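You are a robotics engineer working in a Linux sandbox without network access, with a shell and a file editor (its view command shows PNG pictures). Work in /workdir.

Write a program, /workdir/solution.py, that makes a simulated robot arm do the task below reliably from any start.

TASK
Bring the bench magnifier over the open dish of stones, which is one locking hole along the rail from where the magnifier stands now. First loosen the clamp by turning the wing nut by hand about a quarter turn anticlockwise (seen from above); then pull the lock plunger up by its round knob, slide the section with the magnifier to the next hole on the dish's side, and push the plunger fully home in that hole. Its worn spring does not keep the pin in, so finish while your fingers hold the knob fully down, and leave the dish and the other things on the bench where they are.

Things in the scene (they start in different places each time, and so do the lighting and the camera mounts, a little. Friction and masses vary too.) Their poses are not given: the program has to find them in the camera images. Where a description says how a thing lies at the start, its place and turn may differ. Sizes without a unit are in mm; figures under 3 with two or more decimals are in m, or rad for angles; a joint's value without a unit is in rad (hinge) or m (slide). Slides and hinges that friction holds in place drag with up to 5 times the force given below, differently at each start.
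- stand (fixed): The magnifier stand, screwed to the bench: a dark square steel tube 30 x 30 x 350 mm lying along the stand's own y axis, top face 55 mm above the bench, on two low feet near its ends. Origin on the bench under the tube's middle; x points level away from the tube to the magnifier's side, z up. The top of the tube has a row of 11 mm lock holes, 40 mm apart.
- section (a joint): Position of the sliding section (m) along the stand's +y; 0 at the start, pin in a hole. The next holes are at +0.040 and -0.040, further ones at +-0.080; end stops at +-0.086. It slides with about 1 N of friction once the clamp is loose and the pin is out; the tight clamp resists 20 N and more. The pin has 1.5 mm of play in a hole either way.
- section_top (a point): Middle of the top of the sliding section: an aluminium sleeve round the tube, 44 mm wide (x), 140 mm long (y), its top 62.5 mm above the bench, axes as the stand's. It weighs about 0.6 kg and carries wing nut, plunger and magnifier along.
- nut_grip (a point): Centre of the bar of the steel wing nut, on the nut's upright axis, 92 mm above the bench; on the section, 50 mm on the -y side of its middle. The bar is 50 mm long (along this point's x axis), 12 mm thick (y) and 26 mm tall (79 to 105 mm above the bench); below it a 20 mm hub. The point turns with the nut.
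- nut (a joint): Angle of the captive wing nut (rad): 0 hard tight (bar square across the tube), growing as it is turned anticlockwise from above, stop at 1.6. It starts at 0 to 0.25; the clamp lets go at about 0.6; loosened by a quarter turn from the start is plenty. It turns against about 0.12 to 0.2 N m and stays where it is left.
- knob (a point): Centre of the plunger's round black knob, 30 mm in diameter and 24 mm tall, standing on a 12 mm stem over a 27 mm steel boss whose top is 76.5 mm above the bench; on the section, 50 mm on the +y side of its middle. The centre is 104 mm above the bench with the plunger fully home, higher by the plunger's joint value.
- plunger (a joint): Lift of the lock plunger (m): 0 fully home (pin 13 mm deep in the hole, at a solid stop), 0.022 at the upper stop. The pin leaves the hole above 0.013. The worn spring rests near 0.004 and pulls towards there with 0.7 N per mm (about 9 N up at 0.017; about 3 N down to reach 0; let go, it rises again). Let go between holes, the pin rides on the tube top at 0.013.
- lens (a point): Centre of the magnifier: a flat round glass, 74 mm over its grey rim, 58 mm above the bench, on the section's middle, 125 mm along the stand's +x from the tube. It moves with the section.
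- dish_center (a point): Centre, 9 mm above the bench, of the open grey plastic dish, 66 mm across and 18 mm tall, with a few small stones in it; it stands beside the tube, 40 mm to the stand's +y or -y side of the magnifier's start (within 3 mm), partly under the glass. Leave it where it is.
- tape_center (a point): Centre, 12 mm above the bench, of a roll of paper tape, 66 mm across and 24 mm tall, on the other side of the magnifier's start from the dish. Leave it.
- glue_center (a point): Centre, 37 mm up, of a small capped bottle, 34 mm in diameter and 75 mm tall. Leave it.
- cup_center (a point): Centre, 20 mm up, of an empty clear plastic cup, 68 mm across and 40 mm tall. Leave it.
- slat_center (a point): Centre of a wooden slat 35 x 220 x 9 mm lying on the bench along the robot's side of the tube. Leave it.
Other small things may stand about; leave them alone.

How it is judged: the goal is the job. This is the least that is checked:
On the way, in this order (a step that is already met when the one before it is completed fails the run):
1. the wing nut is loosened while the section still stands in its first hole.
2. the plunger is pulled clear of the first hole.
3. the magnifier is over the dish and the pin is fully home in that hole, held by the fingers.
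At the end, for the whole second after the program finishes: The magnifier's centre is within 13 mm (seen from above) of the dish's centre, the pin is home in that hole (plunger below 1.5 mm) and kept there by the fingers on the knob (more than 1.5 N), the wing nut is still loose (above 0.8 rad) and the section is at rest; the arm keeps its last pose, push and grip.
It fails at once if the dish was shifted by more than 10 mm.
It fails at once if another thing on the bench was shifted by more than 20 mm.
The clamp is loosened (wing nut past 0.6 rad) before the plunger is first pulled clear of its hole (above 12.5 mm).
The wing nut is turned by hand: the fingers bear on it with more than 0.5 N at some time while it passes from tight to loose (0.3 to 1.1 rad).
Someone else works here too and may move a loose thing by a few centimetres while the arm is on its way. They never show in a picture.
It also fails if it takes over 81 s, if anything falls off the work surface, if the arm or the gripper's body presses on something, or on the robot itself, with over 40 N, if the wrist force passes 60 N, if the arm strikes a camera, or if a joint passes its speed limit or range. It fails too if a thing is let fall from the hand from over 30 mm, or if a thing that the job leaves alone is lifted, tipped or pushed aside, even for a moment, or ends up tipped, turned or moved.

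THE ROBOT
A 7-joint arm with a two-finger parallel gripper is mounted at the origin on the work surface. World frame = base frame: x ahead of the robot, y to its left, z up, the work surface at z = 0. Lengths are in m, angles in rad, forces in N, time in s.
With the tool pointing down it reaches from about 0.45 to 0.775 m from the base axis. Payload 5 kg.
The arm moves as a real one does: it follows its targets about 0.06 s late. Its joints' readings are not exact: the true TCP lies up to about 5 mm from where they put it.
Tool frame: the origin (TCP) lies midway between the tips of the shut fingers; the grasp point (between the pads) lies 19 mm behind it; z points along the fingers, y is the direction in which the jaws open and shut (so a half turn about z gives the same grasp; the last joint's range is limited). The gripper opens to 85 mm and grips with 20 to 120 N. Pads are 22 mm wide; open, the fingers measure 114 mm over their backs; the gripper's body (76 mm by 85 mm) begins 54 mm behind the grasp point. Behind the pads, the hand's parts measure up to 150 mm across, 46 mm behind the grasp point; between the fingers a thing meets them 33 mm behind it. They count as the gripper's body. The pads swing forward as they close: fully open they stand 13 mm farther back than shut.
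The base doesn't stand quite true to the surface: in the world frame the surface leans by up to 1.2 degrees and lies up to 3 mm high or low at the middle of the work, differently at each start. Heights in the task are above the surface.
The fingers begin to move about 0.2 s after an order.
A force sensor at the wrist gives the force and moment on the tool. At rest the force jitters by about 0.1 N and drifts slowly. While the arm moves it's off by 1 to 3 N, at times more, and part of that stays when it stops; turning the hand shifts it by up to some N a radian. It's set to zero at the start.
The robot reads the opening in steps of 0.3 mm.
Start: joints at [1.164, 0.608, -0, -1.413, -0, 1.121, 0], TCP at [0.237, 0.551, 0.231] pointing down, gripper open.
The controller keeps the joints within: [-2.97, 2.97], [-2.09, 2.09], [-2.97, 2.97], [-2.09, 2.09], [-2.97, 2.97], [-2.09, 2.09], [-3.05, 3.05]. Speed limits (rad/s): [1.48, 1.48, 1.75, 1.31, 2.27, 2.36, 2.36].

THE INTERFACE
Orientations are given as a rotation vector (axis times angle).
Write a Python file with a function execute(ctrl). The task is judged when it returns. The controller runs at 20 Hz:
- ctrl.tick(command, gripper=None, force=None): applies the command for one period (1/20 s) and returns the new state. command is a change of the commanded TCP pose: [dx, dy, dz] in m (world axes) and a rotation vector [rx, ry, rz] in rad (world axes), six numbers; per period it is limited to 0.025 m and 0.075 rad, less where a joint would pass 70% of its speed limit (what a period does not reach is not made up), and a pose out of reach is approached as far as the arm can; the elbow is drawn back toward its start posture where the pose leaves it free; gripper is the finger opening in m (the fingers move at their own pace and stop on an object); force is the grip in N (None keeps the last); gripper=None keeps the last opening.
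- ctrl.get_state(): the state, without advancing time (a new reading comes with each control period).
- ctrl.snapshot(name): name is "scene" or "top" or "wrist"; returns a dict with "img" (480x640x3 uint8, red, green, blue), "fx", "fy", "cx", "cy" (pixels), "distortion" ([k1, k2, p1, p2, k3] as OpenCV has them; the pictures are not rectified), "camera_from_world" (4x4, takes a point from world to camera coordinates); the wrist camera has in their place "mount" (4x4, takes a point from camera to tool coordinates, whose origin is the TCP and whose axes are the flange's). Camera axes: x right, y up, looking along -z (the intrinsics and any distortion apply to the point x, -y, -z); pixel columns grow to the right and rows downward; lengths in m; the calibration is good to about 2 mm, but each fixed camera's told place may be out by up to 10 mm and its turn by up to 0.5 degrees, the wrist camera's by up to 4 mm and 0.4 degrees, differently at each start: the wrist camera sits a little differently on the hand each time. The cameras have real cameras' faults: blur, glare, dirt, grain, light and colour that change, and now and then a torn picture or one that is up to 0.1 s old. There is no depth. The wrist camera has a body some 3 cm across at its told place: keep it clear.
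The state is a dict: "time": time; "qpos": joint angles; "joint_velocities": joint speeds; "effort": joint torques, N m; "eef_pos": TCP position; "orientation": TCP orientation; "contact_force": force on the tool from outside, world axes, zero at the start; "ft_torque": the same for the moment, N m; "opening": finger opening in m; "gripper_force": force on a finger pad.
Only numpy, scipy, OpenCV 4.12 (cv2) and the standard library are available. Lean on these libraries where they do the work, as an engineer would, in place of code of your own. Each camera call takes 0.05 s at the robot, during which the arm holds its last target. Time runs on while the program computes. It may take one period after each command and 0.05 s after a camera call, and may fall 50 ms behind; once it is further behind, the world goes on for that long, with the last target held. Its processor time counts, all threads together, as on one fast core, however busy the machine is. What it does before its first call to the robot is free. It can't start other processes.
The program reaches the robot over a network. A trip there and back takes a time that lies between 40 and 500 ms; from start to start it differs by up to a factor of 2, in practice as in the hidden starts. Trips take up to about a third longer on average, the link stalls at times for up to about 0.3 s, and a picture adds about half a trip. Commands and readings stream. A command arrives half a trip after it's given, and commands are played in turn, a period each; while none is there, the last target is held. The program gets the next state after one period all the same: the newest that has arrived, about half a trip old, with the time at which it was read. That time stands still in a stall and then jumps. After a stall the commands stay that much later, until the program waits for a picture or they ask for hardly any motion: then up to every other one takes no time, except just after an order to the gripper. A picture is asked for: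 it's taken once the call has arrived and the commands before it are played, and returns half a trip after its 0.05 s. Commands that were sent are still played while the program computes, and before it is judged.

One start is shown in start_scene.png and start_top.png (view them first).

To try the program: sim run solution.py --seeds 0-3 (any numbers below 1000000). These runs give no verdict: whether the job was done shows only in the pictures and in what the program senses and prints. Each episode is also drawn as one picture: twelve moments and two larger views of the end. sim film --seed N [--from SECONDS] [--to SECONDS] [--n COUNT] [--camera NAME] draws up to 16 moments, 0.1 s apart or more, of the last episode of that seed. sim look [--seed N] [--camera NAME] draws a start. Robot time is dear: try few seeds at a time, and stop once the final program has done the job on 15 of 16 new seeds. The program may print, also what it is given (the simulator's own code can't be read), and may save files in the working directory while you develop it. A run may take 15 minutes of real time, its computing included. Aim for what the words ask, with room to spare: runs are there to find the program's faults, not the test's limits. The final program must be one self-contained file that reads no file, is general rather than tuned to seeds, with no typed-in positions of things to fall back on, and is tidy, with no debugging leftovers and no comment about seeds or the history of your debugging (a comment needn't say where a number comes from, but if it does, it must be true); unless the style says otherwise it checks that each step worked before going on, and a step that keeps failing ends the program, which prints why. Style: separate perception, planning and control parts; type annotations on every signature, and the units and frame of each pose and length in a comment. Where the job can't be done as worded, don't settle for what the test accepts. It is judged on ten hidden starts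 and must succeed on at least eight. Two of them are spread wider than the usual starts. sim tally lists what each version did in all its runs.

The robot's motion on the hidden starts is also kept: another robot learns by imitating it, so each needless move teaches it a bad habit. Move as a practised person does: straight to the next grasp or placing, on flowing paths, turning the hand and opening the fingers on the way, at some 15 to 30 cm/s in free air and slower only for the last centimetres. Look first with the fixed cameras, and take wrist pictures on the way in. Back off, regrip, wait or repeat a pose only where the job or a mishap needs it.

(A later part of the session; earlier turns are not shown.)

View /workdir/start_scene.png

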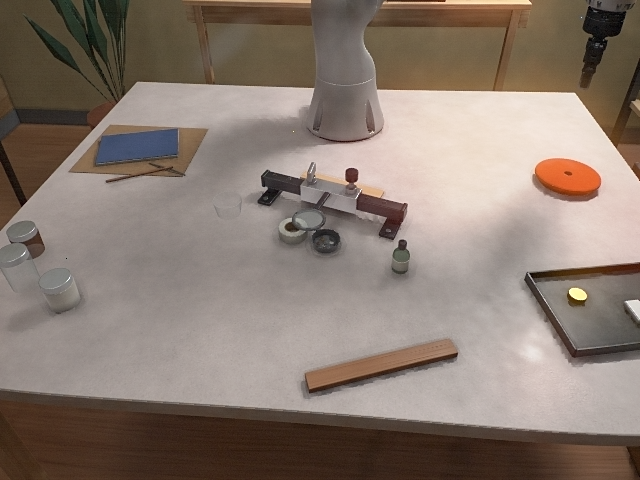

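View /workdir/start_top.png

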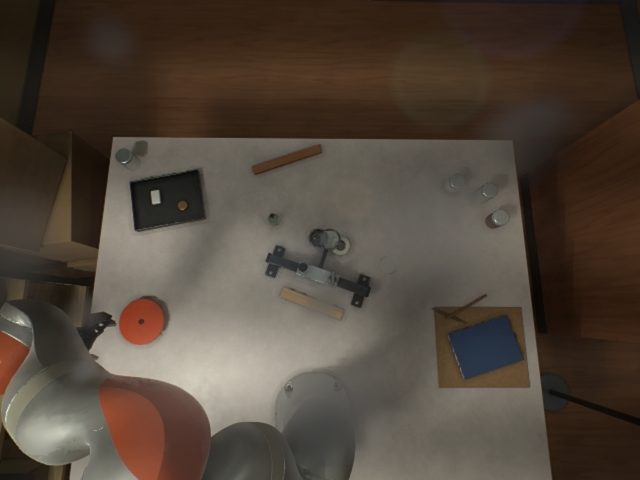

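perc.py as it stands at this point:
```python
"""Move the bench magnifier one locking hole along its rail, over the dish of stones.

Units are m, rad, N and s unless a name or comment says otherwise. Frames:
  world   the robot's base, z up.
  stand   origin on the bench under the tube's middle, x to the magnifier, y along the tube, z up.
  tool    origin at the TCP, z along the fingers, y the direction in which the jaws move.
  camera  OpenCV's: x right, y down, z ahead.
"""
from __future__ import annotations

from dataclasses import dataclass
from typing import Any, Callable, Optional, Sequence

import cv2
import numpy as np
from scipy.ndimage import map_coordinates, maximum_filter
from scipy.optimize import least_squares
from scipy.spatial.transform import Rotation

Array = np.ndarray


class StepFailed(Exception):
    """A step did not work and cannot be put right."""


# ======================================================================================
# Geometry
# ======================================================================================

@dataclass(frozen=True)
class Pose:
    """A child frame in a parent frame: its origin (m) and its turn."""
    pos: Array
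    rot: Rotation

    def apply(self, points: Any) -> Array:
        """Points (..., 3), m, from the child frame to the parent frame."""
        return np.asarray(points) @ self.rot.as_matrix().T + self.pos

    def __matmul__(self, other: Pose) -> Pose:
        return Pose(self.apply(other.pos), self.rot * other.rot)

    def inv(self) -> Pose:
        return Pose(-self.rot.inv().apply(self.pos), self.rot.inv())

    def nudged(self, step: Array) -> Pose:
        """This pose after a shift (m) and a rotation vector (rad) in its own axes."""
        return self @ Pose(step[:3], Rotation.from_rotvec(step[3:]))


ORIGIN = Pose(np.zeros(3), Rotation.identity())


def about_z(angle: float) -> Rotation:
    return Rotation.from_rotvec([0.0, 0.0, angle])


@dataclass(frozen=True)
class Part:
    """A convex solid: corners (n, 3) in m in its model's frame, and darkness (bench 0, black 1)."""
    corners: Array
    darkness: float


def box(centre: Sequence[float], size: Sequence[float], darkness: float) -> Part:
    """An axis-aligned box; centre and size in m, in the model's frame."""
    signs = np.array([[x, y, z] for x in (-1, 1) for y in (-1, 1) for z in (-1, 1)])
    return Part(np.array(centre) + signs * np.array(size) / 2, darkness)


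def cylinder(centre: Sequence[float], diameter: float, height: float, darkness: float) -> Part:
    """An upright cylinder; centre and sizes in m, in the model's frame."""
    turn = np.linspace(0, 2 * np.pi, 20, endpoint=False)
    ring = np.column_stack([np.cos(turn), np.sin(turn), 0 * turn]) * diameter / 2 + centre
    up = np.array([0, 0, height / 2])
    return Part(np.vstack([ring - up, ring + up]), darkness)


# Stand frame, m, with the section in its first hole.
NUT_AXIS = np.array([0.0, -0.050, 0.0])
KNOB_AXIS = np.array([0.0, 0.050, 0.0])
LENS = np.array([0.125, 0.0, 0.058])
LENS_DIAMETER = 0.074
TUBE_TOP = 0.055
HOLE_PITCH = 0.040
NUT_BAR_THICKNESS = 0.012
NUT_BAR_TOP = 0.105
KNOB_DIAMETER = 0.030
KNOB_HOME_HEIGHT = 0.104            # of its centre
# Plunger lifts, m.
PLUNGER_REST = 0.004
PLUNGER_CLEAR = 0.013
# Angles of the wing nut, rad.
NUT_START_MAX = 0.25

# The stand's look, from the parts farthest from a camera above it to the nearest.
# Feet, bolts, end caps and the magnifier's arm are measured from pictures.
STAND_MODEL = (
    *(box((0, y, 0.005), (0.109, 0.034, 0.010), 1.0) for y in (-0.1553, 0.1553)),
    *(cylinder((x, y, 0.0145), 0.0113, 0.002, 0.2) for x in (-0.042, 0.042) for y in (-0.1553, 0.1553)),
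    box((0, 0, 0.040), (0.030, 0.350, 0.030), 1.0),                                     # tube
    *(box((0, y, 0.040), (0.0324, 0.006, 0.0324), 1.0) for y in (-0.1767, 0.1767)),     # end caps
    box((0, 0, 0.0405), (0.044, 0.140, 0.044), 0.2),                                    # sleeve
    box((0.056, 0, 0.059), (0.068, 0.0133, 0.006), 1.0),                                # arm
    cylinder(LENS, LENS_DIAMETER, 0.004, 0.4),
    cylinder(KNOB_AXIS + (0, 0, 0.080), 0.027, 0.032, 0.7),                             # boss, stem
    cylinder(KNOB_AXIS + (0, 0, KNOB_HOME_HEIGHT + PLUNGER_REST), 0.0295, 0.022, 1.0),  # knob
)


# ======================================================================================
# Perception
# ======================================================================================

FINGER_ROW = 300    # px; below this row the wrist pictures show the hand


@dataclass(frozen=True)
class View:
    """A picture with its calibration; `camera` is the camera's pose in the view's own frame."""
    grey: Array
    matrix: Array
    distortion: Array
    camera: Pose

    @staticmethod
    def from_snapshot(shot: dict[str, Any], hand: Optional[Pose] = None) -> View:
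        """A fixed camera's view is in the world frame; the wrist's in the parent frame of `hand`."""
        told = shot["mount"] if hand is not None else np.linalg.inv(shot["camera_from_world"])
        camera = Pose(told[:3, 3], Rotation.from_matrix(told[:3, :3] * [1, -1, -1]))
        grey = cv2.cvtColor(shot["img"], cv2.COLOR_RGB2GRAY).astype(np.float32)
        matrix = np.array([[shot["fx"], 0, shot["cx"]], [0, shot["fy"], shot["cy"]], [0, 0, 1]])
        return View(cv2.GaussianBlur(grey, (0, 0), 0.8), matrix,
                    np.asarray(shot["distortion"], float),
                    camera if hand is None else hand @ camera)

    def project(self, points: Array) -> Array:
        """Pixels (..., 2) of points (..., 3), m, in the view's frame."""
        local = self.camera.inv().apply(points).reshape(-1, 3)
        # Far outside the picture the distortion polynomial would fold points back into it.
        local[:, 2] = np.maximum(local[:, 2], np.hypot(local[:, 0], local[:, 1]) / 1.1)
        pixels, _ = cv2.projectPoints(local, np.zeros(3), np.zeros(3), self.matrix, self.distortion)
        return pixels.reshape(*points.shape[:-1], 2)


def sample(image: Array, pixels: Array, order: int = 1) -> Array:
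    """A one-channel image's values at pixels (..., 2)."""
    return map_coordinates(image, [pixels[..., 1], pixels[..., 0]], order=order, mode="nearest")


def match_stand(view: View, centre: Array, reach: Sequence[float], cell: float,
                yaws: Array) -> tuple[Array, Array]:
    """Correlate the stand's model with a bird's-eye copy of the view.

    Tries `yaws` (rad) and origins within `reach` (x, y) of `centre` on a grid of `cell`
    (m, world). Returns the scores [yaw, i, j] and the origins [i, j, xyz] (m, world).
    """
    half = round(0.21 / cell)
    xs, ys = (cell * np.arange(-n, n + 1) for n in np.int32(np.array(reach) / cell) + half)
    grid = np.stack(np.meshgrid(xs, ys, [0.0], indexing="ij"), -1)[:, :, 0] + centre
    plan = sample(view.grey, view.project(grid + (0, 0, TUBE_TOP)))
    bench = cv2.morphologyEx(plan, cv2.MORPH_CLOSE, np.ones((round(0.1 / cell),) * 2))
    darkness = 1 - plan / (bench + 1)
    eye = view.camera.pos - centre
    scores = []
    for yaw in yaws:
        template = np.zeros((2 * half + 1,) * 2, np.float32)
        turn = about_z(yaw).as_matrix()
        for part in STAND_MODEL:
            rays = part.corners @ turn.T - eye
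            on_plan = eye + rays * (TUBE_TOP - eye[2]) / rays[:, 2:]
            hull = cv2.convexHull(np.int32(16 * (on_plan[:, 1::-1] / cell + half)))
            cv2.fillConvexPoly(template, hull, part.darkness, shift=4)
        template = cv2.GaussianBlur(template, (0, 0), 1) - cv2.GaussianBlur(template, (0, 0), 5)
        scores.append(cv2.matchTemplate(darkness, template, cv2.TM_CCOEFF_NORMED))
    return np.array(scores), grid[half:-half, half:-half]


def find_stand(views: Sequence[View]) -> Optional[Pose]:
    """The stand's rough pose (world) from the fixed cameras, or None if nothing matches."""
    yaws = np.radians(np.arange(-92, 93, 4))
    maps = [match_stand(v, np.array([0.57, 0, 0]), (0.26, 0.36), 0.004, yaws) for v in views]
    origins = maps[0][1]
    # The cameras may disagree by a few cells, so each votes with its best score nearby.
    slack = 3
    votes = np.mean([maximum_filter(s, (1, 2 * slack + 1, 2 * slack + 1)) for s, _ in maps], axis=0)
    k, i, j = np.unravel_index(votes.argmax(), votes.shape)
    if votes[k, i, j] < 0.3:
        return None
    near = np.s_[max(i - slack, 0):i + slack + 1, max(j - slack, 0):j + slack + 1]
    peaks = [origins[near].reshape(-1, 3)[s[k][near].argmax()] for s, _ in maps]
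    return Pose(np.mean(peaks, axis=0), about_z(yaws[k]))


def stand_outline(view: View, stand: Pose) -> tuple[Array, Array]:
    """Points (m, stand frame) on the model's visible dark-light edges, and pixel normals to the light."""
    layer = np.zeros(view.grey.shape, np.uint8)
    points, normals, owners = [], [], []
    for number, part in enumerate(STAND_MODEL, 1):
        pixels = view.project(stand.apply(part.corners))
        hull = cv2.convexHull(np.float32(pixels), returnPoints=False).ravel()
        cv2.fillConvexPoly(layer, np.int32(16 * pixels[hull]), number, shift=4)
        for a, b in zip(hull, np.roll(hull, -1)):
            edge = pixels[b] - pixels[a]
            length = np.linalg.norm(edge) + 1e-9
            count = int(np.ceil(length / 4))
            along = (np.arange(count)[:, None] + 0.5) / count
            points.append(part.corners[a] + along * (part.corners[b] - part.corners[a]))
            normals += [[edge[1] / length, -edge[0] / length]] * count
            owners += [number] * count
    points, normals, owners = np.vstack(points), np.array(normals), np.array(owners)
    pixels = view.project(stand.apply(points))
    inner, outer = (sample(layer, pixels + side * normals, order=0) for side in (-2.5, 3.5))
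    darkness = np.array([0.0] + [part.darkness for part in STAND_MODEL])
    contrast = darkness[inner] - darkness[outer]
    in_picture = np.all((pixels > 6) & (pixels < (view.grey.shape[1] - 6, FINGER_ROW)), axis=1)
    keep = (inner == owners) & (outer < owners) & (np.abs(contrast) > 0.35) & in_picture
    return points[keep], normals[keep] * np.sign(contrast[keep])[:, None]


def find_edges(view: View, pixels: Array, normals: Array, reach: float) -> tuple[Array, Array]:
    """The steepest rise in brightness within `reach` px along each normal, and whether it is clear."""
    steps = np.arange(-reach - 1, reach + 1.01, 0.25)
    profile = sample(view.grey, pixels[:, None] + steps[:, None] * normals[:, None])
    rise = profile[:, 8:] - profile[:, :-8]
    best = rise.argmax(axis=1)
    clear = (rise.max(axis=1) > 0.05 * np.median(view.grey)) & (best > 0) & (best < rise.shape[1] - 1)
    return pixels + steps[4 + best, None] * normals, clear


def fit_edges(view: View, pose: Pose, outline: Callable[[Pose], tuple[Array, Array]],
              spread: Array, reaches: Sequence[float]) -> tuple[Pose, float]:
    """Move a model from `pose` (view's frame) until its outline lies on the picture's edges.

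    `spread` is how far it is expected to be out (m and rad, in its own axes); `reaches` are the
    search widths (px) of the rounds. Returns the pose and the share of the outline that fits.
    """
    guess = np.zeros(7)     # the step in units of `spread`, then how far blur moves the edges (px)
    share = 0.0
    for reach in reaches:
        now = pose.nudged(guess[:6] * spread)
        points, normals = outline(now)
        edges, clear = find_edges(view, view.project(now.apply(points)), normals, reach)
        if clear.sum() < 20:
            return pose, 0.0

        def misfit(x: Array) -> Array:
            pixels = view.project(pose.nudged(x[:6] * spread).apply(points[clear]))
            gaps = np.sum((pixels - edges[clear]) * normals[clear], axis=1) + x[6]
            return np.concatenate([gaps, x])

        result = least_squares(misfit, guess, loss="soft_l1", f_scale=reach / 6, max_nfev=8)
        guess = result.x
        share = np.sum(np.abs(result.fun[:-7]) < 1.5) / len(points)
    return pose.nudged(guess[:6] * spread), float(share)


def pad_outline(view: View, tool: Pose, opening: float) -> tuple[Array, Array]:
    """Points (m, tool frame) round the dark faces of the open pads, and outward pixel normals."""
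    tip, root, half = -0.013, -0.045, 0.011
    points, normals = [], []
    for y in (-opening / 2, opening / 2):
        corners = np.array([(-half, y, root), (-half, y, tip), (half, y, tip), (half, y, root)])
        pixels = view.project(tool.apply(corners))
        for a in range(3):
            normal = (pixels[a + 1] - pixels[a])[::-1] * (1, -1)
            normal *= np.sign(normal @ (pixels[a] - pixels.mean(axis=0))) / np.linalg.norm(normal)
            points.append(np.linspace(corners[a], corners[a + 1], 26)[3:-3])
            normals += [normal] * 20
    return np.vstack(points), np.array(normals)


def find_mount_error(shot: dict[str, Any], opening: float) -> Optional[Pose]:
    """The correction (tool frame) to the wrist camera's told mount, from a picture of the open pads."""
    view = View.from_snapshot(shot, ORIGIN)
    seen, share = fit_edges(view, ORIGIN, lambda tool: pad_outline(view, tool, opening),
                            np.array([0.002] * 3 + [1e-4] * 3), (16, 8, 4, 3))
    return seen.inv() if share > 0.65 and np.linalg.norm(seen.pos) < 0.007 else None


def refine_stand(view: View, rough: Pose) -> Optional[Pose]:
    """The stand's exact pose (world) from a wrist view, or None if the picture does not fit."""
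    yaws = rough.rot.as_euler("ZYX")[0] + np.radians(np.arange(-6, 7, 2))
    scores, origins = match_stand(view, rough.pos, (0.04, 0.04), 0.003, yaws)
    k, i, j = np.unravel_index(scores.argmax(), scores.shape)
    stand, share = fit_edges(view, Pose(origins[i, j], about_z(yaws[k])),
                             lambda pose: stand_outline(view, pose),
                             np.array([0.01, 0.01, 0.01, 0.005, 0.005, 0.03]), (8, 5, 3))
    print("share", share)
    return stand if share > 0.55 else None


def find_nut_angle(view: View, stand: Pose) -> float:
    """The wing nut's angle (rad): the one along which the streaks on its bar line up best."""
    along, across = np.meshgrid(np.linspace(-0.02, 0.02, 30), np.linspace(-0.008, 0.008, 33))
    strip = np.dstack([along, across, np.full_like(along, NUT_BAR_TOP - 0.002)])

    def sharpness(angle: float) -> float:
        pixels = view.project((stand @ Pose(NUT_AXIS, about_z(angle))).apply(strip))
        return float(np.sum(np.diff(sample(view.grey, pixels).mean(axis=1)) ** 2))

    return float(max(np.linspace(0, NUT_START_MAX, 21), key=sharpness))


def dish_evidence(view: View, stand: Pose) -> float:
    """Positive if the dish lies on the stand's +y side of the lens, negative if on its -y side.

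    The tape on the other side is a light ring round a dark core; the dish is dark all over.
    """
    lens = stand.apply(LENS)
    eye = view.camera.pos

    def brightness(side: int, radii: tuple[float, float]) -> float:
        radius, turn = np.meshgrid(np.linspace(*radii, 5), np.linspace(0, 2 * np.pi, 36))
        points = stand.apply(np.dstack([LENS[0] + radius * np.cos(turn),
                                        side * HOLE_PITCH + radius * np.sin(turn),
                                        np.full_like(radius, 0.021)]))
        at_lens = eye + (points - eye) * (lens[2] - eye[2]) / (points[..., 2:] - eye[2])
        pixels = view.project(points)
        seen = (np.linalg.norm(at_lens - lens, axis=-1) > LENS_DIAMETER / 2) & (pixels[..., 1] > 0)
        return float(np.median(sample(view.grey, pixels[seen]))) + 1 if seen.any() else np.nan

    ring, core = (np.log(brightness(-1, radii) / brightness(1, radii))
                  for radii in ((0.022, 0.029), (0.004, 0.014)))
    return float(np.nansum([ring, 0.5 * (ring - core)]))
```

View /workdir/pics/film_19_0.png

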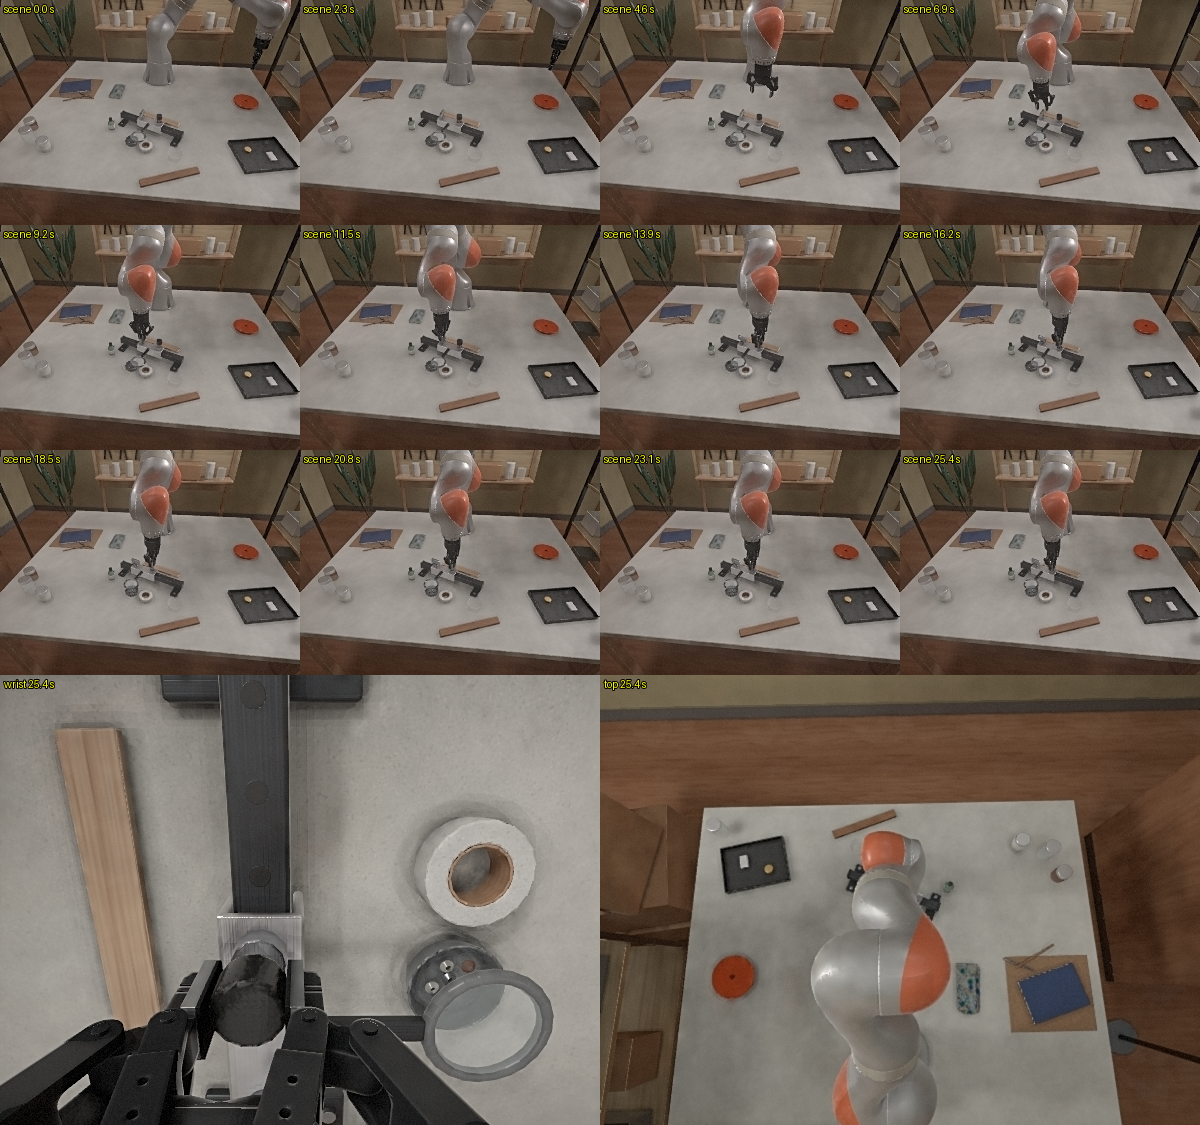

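```bash
cd /workdir; cat > rest.py <<'E'


# ======================================================================================
# Planning
# ======================================================================================

PERIOD = 0.05                                   # s
POINTING_DOWN = Rotation.from_rotvec([np.pi, 0, 0])
WRIST_HEIGHT = 0.30                             # m, from the TCP back to the wrist's centre
WRIST_MIN_RADIUS = 0.418                        # m from the base axis, with the elbow folded

# TCP positions, m, stand frame.
LOOKOUT = np.array([0.0, 0.020, 0.215])         # the wrist camera sees the whole stand from here
NUT_GRASP = NUT_AXIS + (0, 0, 0.086)
KNOB_GRASP = KNOB_AXIS + (0, 0, 0.093)
# Turns of the hand about the stand's z, rad; at 0 the jaws move along the tube.
NUT_LOOSE = 1.52                                # just short of the nut's stop
ACROSS_TUBE = np.pi / 2                         # gripping this way cannot shift the section
# Plunger lifts, m.
PLUNGER_PULLED = 0.0175
PLUNGER_ENTERED = 0.0118


@dataclass(frozen=True)
class Site:
    """The stand's pose (world) and the lean of the hand (stand frame) that keeps it in reach."""
    stand: Pose
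    lean: Rotation

    @staticmethod
    def at(stand: Pose) -> Site:
        """The hand is square to the stand unless that would fold the elbow to its limit."""
        wrists = stand.apply([(0, y, NUT_GRASP[2] + WRIST_HEIGHT) for y in np.linspace(-0.05, 0.09, 8)])
        nearest = min(wrists * (1, 1, 0), key=np.linalg.norm)
        radius = np.linalg.norm(nearest)
        axis = stand.rot.inv().apply(np.cross((0, 0, 1), nearest / radius))
        return Site(stand, Rotation.from_rotvec(axis * max(WRIST_MIN_RADIUS - radius, 0) / WRIST_HEIGHT))

    def hand(self, point: Array, turn: float) -> Pose:
        """The tool pose (world) with the TCP at `point` (m, stand frame), turned by `turn` (rad)."""
        return self.stand @ Pose(point, self.lean * about_z(turn) * POINTING_DOWN)

    def locate(self, hand: Pose) -> Array:
        """The TCP (m, stand frame) of a tool pose (world)."""
        return self.stand.inv().apply(hand.pos)

    def axes(self, names: str) -> Array:
        """The named axes of the stand as rows of unit vectors (world)."""
        return self.stand.rot.as_matrix().T[["xyz".index(name) for name in names]]


def progress(start: Pose, end: Pose, speed: float, ramp: float) -> Array:
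    """The share of the way covered after each period, at `speed` (m/s) with ramps of `ramp` (s)."""
    turn_speed = 1.2    # rad/s
    cruise = max(np.linalg.norm(end.pos - start.pos) / speed,
                 (end.rot * start.rot.inv()).magnitude() / turn_speed, ramp)
    count = int(np.ceil((cruise + ramp) / PERIOD))
    times = (np.arange(count) + 0.5) * PERIOD
    rising = np.minimum(np.minimum(times, times[::-1]) / ramp, 1)
    covered = np.cumsum(rising ** 2 * (3 - 2 * rising))
    return covered / covered[-1]


def with_turn(start: Pose, end: Pose, points: Array, shares: Array) -> list[Pose]:
    """Tool poses (world) through `points` (m, world), turning evenly from `start` to `end`."""
    turn = (end.rot * start.rot.inv()).as_rotvec()
    return [Pose(p, Rotation.from_rotvec(turn * s) * start.rot) for p, s in zip(points, shares)]


def line(start: Pose, end: Pose, speed: float, ramp: float) -> list[Pose]:
    """A straight move between tool poses (world), one pose a period."""
    shares = progress(start, end, speed, ramp)
    return with_turn(start, end, start.pos + shares[:, None] * (end.pos - start.pos), shares)


def sweep(start: Pose, end: Pose) -> list[Pose]:
    """A free-air move between tool poses (world), bowed round the base so as to stay in reach."""
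    shares = progress(start, end, 0.28, 0.6)
    polar = [(np.hypot(x, y), np.arctan2(y, x), z) for x, y, z in (start.pos, end.pos)]
    radius, bearing, z = (a + shares * (b - a) for a, b in zip(*polar))
    points = np.column_stack([radius * np.cos(bearing), radius * np.sin(bearing), z])
    return with_turn(start, end, points, shares)


def swoop(start: Pose, end: Pose) -> list[Pose]:
    """A curve between tool poses (world) that arrives from straight above, already turned."""
    shares = progress(start, end, 0.18, 0.7)
    corner = end.pos + (0, 0, 0.7 * (start.pos[2] - end.pos[2]))
    s = shares[:, None]
    points = (1 - s) ** 2 * start.pos + 2 * s * (1 - s) * corner + s ** 2 * end.pos
    return with_turn(start, end, points, 1 - (1 - shares) ** 2)


# ======================================================================================
# Control
# ======================================================================================

FULLY_OPEN = 0.085      # m
FORCE_LIMIT = 48.0      # N at the wrist
ATTEMPTS = 3


class Arm:
    """Streams tool poses (world) to the robot and keeps its newest, delayed, readings."""

    def __init__(self, ctrl: Any) -> None:
        self.ctrl = ctrl
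        self.state = ctrl.get_state()
        self.goal = self.pose                   # the last pose commanded
        self.force_zero = np.zeros(3)           # N, world
        self.order: dict[str, float] = {}       # for the gripper, sent with the next command

    @property
    def pose(self) -> Pose:
        """The measured tool pose (world)."""
        return Pose(np.array(self.state["eef_pos"]), Rotation.from_rotvec(self.state["orientation"]))

    @property
    def force(self) -> Array:
        """The force on the tool (N, world)."""
        return self.state["contact_force"] - self.force_zero

    def snapshot(self, camera: str) -> dict[str, Any]:
        shot = self.ctrl.snapshot(camera)
        self.state = self.ctrl.get_state()
        return shot

    def set_fingers(self, opening: float, force: Optional[float] = None) -> None:
        """Order an opening (m) and a grip (N) along with the next command."""
        self.order = {"gripper": opening} if force is None else {"gripper": opening, "force": force}

    def step(self, goal: Pose) -> None:
        """Command a tool pose (world) for one period; relax and give up if the force is too high."""
        overloaded = np.linalg.norm(self.force) > FORCE_LIMIT
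        if overloaded:
            goal = self.pose
        change = np.concatenate([goal.pos - self.goal.pos, (goal.rot * self.goal.rot.inv()).as_rotvec()])
        self.state = self.ctrl.tick(change, **self.order)
        self.goal, self.order = goal, {}
        if overloaded:
            raise StepFailed("the hand met too much resistance")

    def give_way(self, axes: Optional[Array]) -> Array:
        """A shift (m, world) of the command towards where the held part keeps the hand along `axes`.

        Unlike force feedback on so stiff an arm, this is stable however late the readings are.
        """
        return np.zeros(3) if axes is None else 0.3 * axes.T @ axes @ (self.pose.pos - self.goal.pos)

    def follow(self, path: Sequence[Pose], give: Optional[Array] = None) -> None:
        """Play tool poses (world), giving way along the axes `give`, in which they do not move."""
        shift = np.zeros(3)
        for pose in path:
            shift += self.give_way(give)
            self.step(Pose(pose.pos + shift, pose.rot))

    def hold(self, seconds: float) -> None:
        self.follow([self.goal] * round(seconds / PERIOD))

    def wait_for(self, condition: Callable[[], bool], give: Optional[Array] = None,
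                 timeout: float = 2.5) -> bool:
        """Hold still until the readings meet `condition`; False if `timeout` (s) passes first."""
        for _ in range(round(timeout / PERIOD)):
            if condition():
                return True
            self.follow([self.goal], give)
        return False

    def holds(self, width: float) -> bool:
        """Whether the fingers are pressing on something about `width` (m) wide."""
        return self.state["gripper_force"] > 12 and abs(self.state["opening"] - width) < 0.004

    def grip(self, width: float, force: float) -> bool:
        """Close with `force` (N) on a part `width` (m) wide, zeroing the force just before the touch."""
        self.set_fingers(0.0, force)

        def closed() -> bool:
            if self.state["opening"] > width + 0.008:
                self.force_zero = np.array(self.state["contact_force"])
            return self.state["gripper_force"] > 0.7 * force and self.holds(width)

        return self.wait_for(closed)

    def release(self, opening: float) -> None:
        """Open to `opening` (m), staying put only until the pads are off the part."""
        self.set_fingers(opening)
        self.hold(0.25)


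class Plunger:
    """The plunger, held by its knob; lifts and slides (m) are counted from where it was gripped."""

    def __init__(self, arm: Arm, site: Site) -> None:
        self.arm, self.site = arm, site
        self.home = site.locate(arm.pose) - (0, 0, PLUNGER_REST)    # TCP, m, stand frame
        self.across = site.axes("x")

    @property
    def lift(self) -> float:
        return float(self.site.locate(self.arm.pose)[2] - self.home[2])

    @property
    def slide(self) -> float:
        return float(self.site.locate(self.arm.pose)[1] - self.home[1])

    @property
    def push(self) -> float:
        """How hard the fingers push the knob down (N); negative when they pull."""
        return float(self.site.axes("z")[0] @ self.arm.force)

    def hand(self, slide: float, lift: float) -> Pose:
        """The tool pose (world) for a slide and a lift (m)."""
        x = self.site.locate(self.arm.goal)[0]
        return self.site.hand(np.array([x, self.home[1] + slide, self.home[2] + lift]), ACROSS_TUBE)

    def move(self, slide: float, lift: float, speed: float) -> None:
        """Go straight to a slide and a lift (m) at `speed` (m/s)."""
        self.arm.follow(line(self.arm.goal, self.hand(slide, lift), speed, 0.25), self.across)

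    def wait_for(self, condition: Callable[[], bool]) -> bool:
        return self.arm.wait_for(condition, self.across)


# ======================================================================================
# The job
# ======================================================================================

@dataclass(frozen=True)
class Survey:
    site: Site
    nut_angle: float    # rad
    dish_side: int      # +1 or -1 along the stand's y


def look_from_afar(arm: Arm) -> Pose:
    """The stand's rough pose (world) from the fixed cameras."""
    for _ in range(ATTEMPTS):
        stand = find_stand([View.from_snapshot(arm.snapshot(name)) for name in ("top", "scene")])
        if stand is not None:
            return stand
    raise StepFailed("the fixed cameras do not show the stand")


def look_closely(arm: Arm, rough: Pose) -> Survey:
    """Go to the lookout over the stand's `rough` pose (world) and survey it with the wrist camera."""
    trouble = ""
    # A second picture gets over a torn one; another viewpoint gets over glare or dirt.
    for aside in ((0, 0, 0), (0.0, -0.035, 0.020), (0.0, 0.035, 0.035)):
        arm.follow(sweep(arm.goal, Site.at(rough).hand(LOOKOUT + aside, 0.0)))
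        arm.hold(0.15)
        for _ in range(2):
            shot = arm.snapshot("wrist")
            arm.goal = arm.pose
            correction = find_mount_error(shot, arm.state["opening"])
            if correction is None:
                trouble = "the fingers"
                continue
            view = View.from_snapshot(shot, arm.pose @ correction)
            stand = refine_stand(view, rough)
            if stand is None:
                trouble = "the stand"
                continue
            evidence = dish_evidence(view, stand)
            if abs(evidence) > 0.3:
                return Survey(Site.at(stand), find_nut_angle(view, stand), int(np.sign(evidence)))
            trouble = "which side the dish is on"
    raise StepFailed(f"the wrist camera cannot make out {trouble}")


def grip_nut(arm: Arm, rough: Pose) -> Survey:
    """Survey the stand near its `rough` pose (world) on the way in and grip the wing nut's bar."""
    for _ in range(ATTEMPTS):
        survey = look_closely(arm, rough)
        lookout = arm.goal
        arm.set_fingers(0.042)
        arm.follow(swoop(lookout, survey.site.hand(NUT_GRASP, survey.nut_angle)))
        if arm.grip(NUT_BAR_THICKNESS, 80.0):
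            return survey
        arm.release(FULLY_OPEN)
        arm.follow(swoop(lookout, arm.goal)[::-1])
    raise StepFailed("the fingers keep missing the wing nut")


def loosen_nut(arm: Arm, site: Site) -> None:
    """Turn the gripped nut loose, letting its axis guide the hand."""
    loose = site.hand(site.locate(arm.goal), NUT_LOOSE)
    arm.follow(line(arm.goal, loose, 0.1, 0.35), site.axes("xyz"))
    turned = arm.wait_for(lambda: (loose.rot * arm.pose.rot.inv()).magnitude() < 0.25, site.axes("xyz"))
    # Had the bar stayed behind, it would have wedged the fingers apart.
    if not (turned and arm.holds(NUT_BAR_THICKNESS)):
        raise StepFailed("the wing nut did not turn with the hand")


def pull_plunger(arm: Arm, site: Site) -> Plunger:
    """Glide from the nut along the tube to the knob, grip it and pull the pin clear."""
    grasp = KNOB_GRASP + (site.locate(arm.goal)[0], 0, 0)   # the nut has centred the hand over the tube
    for force in (40.0, 70.0, 100.0):
        arm.release(0.055)
        arm.follow(line(arm.goal, site.hand(grasp, ACROSS_TUBE), 0.18, 0.45))
        if not arm.grip(KNOB_DIAMETER, force):
            continue
        plunger = Plunger(arm, site)
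        plunger.move(0.0, PLUNGER_PULLED, 0.04)
        # The spring's pull shows that the knob has come up with the fingers.
        if plunger.wait_for(lambda: plunger.lift > PLUNGER_CLEAR + 0.001 and plunger.push < -5.0):
            return plunger
        plunger.move(0.0, PLUNGER_REST, 0.04)
    raise StepFailed("the plunger does not come up with the fingers")


def enter_hole(plunger: Plunger, hole: float) -> float:
    """Slide to the hole at `hole` (m along the tube) and dip the pin in; returns the slide (m)."""
    for offset in (0.0, 0.002, -0.002, 0.004, -0.004):
        slide = hole + np.sign(hole) * offset
        plunger.move(slide, PLUNGER_PULLED, 0.07)
        # So shallow a dip is harmless if the pin lands on the tube instead.
        plunger.move(slide, PLUNGER_ENTERED, 0.03)

        def entered() -> bool:
            return (abs(plunger.slide - slide) < 0.0015 and plunger.lift < PLUNGER_ENTERED + 0.0002
                    and plunger.push < -1.0)

        plunger.wait_for(lambda: entered() or plunger.push > 4.0)
        if entered():
            return slide
        plunger.move(slide, PLUNGER_PULLED, 0.03)
        if not plunger.wait_for(lambda: plunger.lift > PLUNGER_CLEAR + 0.001):
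            break
    raise StepFailed("the pin does not find the next hole")


def push_home(plunger: Plunger, slide: float) -> None:
    """Push the pin down to its stop in the hole at `slide` (m along the tube) and keep it there."""
    firm = 7.0          # N, well above what the spring alone pushes back
    lead = 0.0005       # m; keeping the command this far below the hand bounds the force
    arm, lift = plunger.arm, 0.0
    plunger.move(slide, lift, 0.03)
    for _ in range(round(6.0 / PERIOD)):
        if plunger.push > firm or plunger.lift < -0.004:
            break
        lift = min(lift, plunger.lift - lead)
        arm.follow([plunger.hand(slide, lift)], plunger.across)
    arm.hold(0.3)
    if plunger.push < firm - 2.0 or plunger.lift > 0.002:
        raise StepFailed(f"the plunger is not home (lift {1000 * plunger.lift:.1f} mm, "
                         f"push {plunger.push:.1f} N)")


def execute(ctrl: Any) -> None:
    arm = Arm(ctrl)
    try:
        survey = grip_nut(arm, look_from_afar(arm))
        loosen_nut(arm, survey.site)
        plunger = pull_plunger(arm, survey.site)
        push_home(plunger, enter_hole(plunger, survey.dish_side * HOLE_PITCH))
    except StepFailed as failure:
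        print(f"Stopped: {failure}.")
    else:
        print(f"Done: the magnifier is over the dish and the pin is held home with {plunger.push:.0f} N.")
E
grep -v 'print("share"' perc.py | cat - rest.py > solution.py
cat > wrap.py <<'E'

# ---- development wrapper
import pickle, time as _t
_execute=execute
class _Rec:
    def __init__(s,c): s.c=c;s.log=[];s.shots=[];s.marks=[]
    def get_state(s): return s.c.get_state()
    def snapshot(s,n):
        r=s.c.snapshot(n);s.shots.append((n,r,s.c.get_state()));return r
    def tick(s,cmd,**k):
        r=s.c.tick(cmd,**k);s.log.append((np.array(cmd),k,r));return r
def execute(ctrl):
    np.set_printoptions(precision=1,suppress=True,linewidth=200)
    R=_Rec(ctrl);G=globals();K={}
    def hook(name,after):
        f=G[name]
        def g(*a,**k):
            r=f(*a,**k);R.marks.append((name,len(R.log)));after(r,a);return r
        G[name]=g
    T=lambda:'%.1f'%ctrl.get_state()['time']
    hook('fit_edges',lambda r,a:print('share %.2f'%r[1],r[0].pos*1e3,end='; '))
    hook('dish_evidence',lambda r,a:print('dish %.2f'%r))
    def a1(r,a):
        K['site']=r.site;print(T(),'nut',r.site.stand.rot.as_euler('ZYX',True),'lean %.1f ang %.2f'%(np.degrees(r.site.lean.magnitude()),r.nut_angle),(r.site.locate(a[0].pose)-NUT_GRASP)*1e3,r.site.stand.rot.inv().apply(a[0].force),end='; ')
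    hook('grip_nut',a1)
    hook('loosen_nut',lambda r,a:print(T(),'turned',(a[1].locate(a[0].pose)-NUT_GRASP)*1e3,a[1].stand.rot.inv().apply(a[0].force),'Mz %.2f op %.1f'%(a[0].state['ft_torque'][2],a[0].state['opening']*1e3)))
    P=lambda p:'lift %.1f slide %.1f push %.1f'%(p.lift*1e3,p.slide*1e3,p.push)
    hook('pull_plunger',lambda r,a:print(T(),'pulled',P(r),end='; '))
    hook('enter_hole',lambda r,a:print(T(),'in %.0f'%(r*1e3),P(a[0]),end='; '))
    hook('push_home',lambda r,a:print(T(),'home',P(a[0])))
    _execute(R)
    st=K['site'].stand if K else None
    pickle.dump(dict(log=R.log,shots=R.shots,marks=R.marks,stand=st and (st.pos,st.rot.as_rotvec())),open(f'/workdir/data/r_{_t.time_ns()}.pkl','wb'))
E
cat solution.py wrap.py > dev.py; sim run dev.py --seeds 1-4
```

```text
seed 1: ran (16.43 s, 0.53 s of it while the program computed)
  peaks (forces smoothed over 0.04 s; joint_speed as a share of its limit): {'wrist_N': 14.15, 'joint_speed': 0.42}
  printed:
    share 0.93 [-1.4 -1.5 -2.4]; share 0.88 [518.2   7.3  -0.3]; dish -1.60
    7.3 nut [16.7  0.8  0.4] lean 0.0 ang 0.19 [ 0.2 -0.9  0.2] [-2.3 -8.   9.5]; 8.8 turned [ 1.  -1.6  0.3] [ 9.8 -3.9 -7.2] Mz -0.16 op 10.5
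    11.8 pulled lift 15.6 slide 0.1 push -7.9; 13.5 in -40 lift 11.8 slide -39.7 push -4.8; 14.8 home lift 0.2 slide -39.8 push 9.3
    Done: the magnifier is over the dish and the pin is held home with 9 N.
seed 2: ran (16.87 s, 0.65 s of it while the program computed)
  peaks (forces smoothed over 0.04 s; joint_speed as a share of its limit): {'wrist_N': 21.96, 'joint_speed': 0.39}
  printed:
    share 0.93 [-2.6  1.7 -0.9]; share 0.75 [ 410.5 -124.6   -2.7]; dish -1.26
    7.7 nut [-11.6  -0.    0.8] lean 0.0 ang 0.24 [ 0.1 -0.1  0.1] [-4.4 -1.6 19. ]; 9.2 turned [ 1.1 -0.6  0.3] [10.6 -3.  -8.5] Mz -0.21 op 10.5
    12.1 pulled lift 14.1 slide -0.0 push -7.5; 13.8 in -40 lift 11.9 slide -39.8 push -5.3; 15.2 home lift 0.1 slide -39.9 push 9.0
    Done: the magnifier is over the dish and the pin is held home with 9 N.
seed 3: ran (16.57 s, 0.52 s of it while the program computed)
  peaks (forces smoothed over 0.04 s; joint_speed as a share of its limit): {'wrist_N': 15.74, 'joint_speed': 0.42}
  printed:
    share 0.68 [ 0.2  1.1 -3.1]; share 0.69 [542.3 -80.5  -2.6]; dish -1.83
    7.4 nut [-17.7  -0.8   0.9] lean 0.0 ang 0.16 [ 0.1 -0.5  0.1] [-3.8 -5.5 15.4]; 8.9 turned [ 1.1 -0.9  0.3] [10.7 -2.2 -7. ] Mz -0.20 op 10.5
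    11.9 pulled lift 15.7 slide 0.0 push -8.4; 13.6 in -40 lift 11.8 slide -39.9 push -5.1; 14.9 home lift 0.2 slide -39.9 push 8.2
    Done: the magnifier is over the dish and the pin is held home with 8 N.
seed 4: ran (16.77 s, 0.62 s of it while the program computed)
  peaks (forces smoothed over 0.04 s; joint_speed as a share of its limit): {'wrist_N': 14.61, 'joint_speed': 0.41}
  printed:
    share 0.74 [0.4 1.1 1.5]; share 0.75 [495.9   3.8   3.1]; dish -1.85
    7.5 nut [-12.4   0.7  -0. ] lean 0.0 ang 0.14 [ 0.  -0.1  0.2] [-2.5 -1.9  9.1]; 9.1 turned [ 0.8 -0.5  0.2] [ 7.8 -2.2 -4.4] Mz -0.14 op 10.5
    12.0 pulled lift 14.8 slide 0.1 push -7.8; 13.8 in -40 lift 11.9 slide -40.0 push -5.2; 15.1 home lift 0.2 slide -39.9 push 9.6
    Done: the magnifier is over the dish and the pin is held home with 10 N.
seed 1 drawn, picture: /workdir/pics/film_23_1.png
seed 2 drawn, picture: /workdir/pics/film_23_2.png
seed 3 drawn, picture: /workdir/pics/film_23_3.png
seed 4 drawn, picture: /workdir/pics/film_23_4.png
4 run
```

```bash
cd /workdir; python3 - <<'E'
s=open('solution.py').read()
s=s.replace('''    return seen.inv() if share > 0.65 and np.linalg.norm(seen.pos) < 0.007 else None
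''','''    seen = Pose(seen.pos - PAD_FIT_BIAS, seen.rot)
    return seen.inv() if share > 0.5 and np.linalg.norm(seen.pos) < 0.007 else None
''')
s=s.replace('''FINGER_ROW = 300    # px; below this row the wrist pictures show the hand
''','''FINGER_ROW = 300                                # px; below it the wrist pictures show the hand
PAD_FIT_BIAS = np.array([0.0011, 0.0005, 0.0])  # m, tool frame; seen minus true place of the pads
''')
s=s.replace("return stand if share > 0.55 else None","return stand if share > 0.5 else None")
open('solution.py','w').write(s)
E
sed 's/survey.dish_side \* HOLE_PITCH/survey.dish_side * 0.043/' solution.py | cat - wrap.py > dev_miss.py
sed 's/^WRIST_MIN_RADIUS = 0.418/WRIST_MIN_RADIUS = 0.455/' solution.py | cat - wrap.py > dev_lean.py
sim run dev_miss.py --seeds 5; sim run dev_lean.py --seeds 2
```

```text
seed 5: ran (15.78 s, 0.53 s of it while the program computed)
  peaks (forces smoothed over 0.04 s; joint_speed as a share of its limit): {'wrist_N': 28.04, 'joint_speed': 0.4}
  printed:
    share 0.80 [2.6 1.7 1.3]; share 0.80 [442.  129.7   2.5]; dish 2.28
    6.7 nut [-25.6   0.5   0.9] lean 0.0 ang 0.23 [-0.2  0.9  0.2] [-7.1 13.4 10.8]; 8.2 turned [0.3 0.8 0.3] [ 5.5 -5.3 -0.1] Mz -0.15 op 10.5
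    11.2 pulled lift 15.1 slide -0.1 push -7.1; 12.9 in 43 lift 11.8 slide 42.5 push -4.5; 14.1 home lift 0.4 slide 42.5 push 25.9
    Done: the magnifier is over the dish and the pin is held home with 26 N.
seed 5 drawn, picture: /workdir/pics/film_24_5.png
1 run
seed 2: ran (16.4 s, 0.38 s of it while the program computed)
  peaks (forces smoothed over 0.04 s; joint_speed as a share of its limit): {'wrist_N': 31.27, 'joint_speed': 0.41}
  printed:
    share 0.93 [-2.6  1.7 -0.9]; share 0.77 [ 411.3 -125.4   -2.6]; dish -1.30
    7.4 nut [-11.6  -0.1   0.7] lean 5.2 ang 0.24 [-0.1  0.5  0.1] [-2.5  7.5 16.1]; 8.9 turned [0.  0.1 0.3] [-3.4 -2.1  3.8] Mz -0.11 op 10.5
    11.8 pulled lift 14.0 slide -0.0 push -6.1; 13.5 in -40 lift 11.9 slide -39.8 push -4.5; 14.7 home lift 0.5 slide -39.9 push 30.7
    Done: the magnifier is over the dish and the pin is held home with 31 N.
seed 2 drawn, picture: /workdir/pics/film_25_2.png
1 run
```

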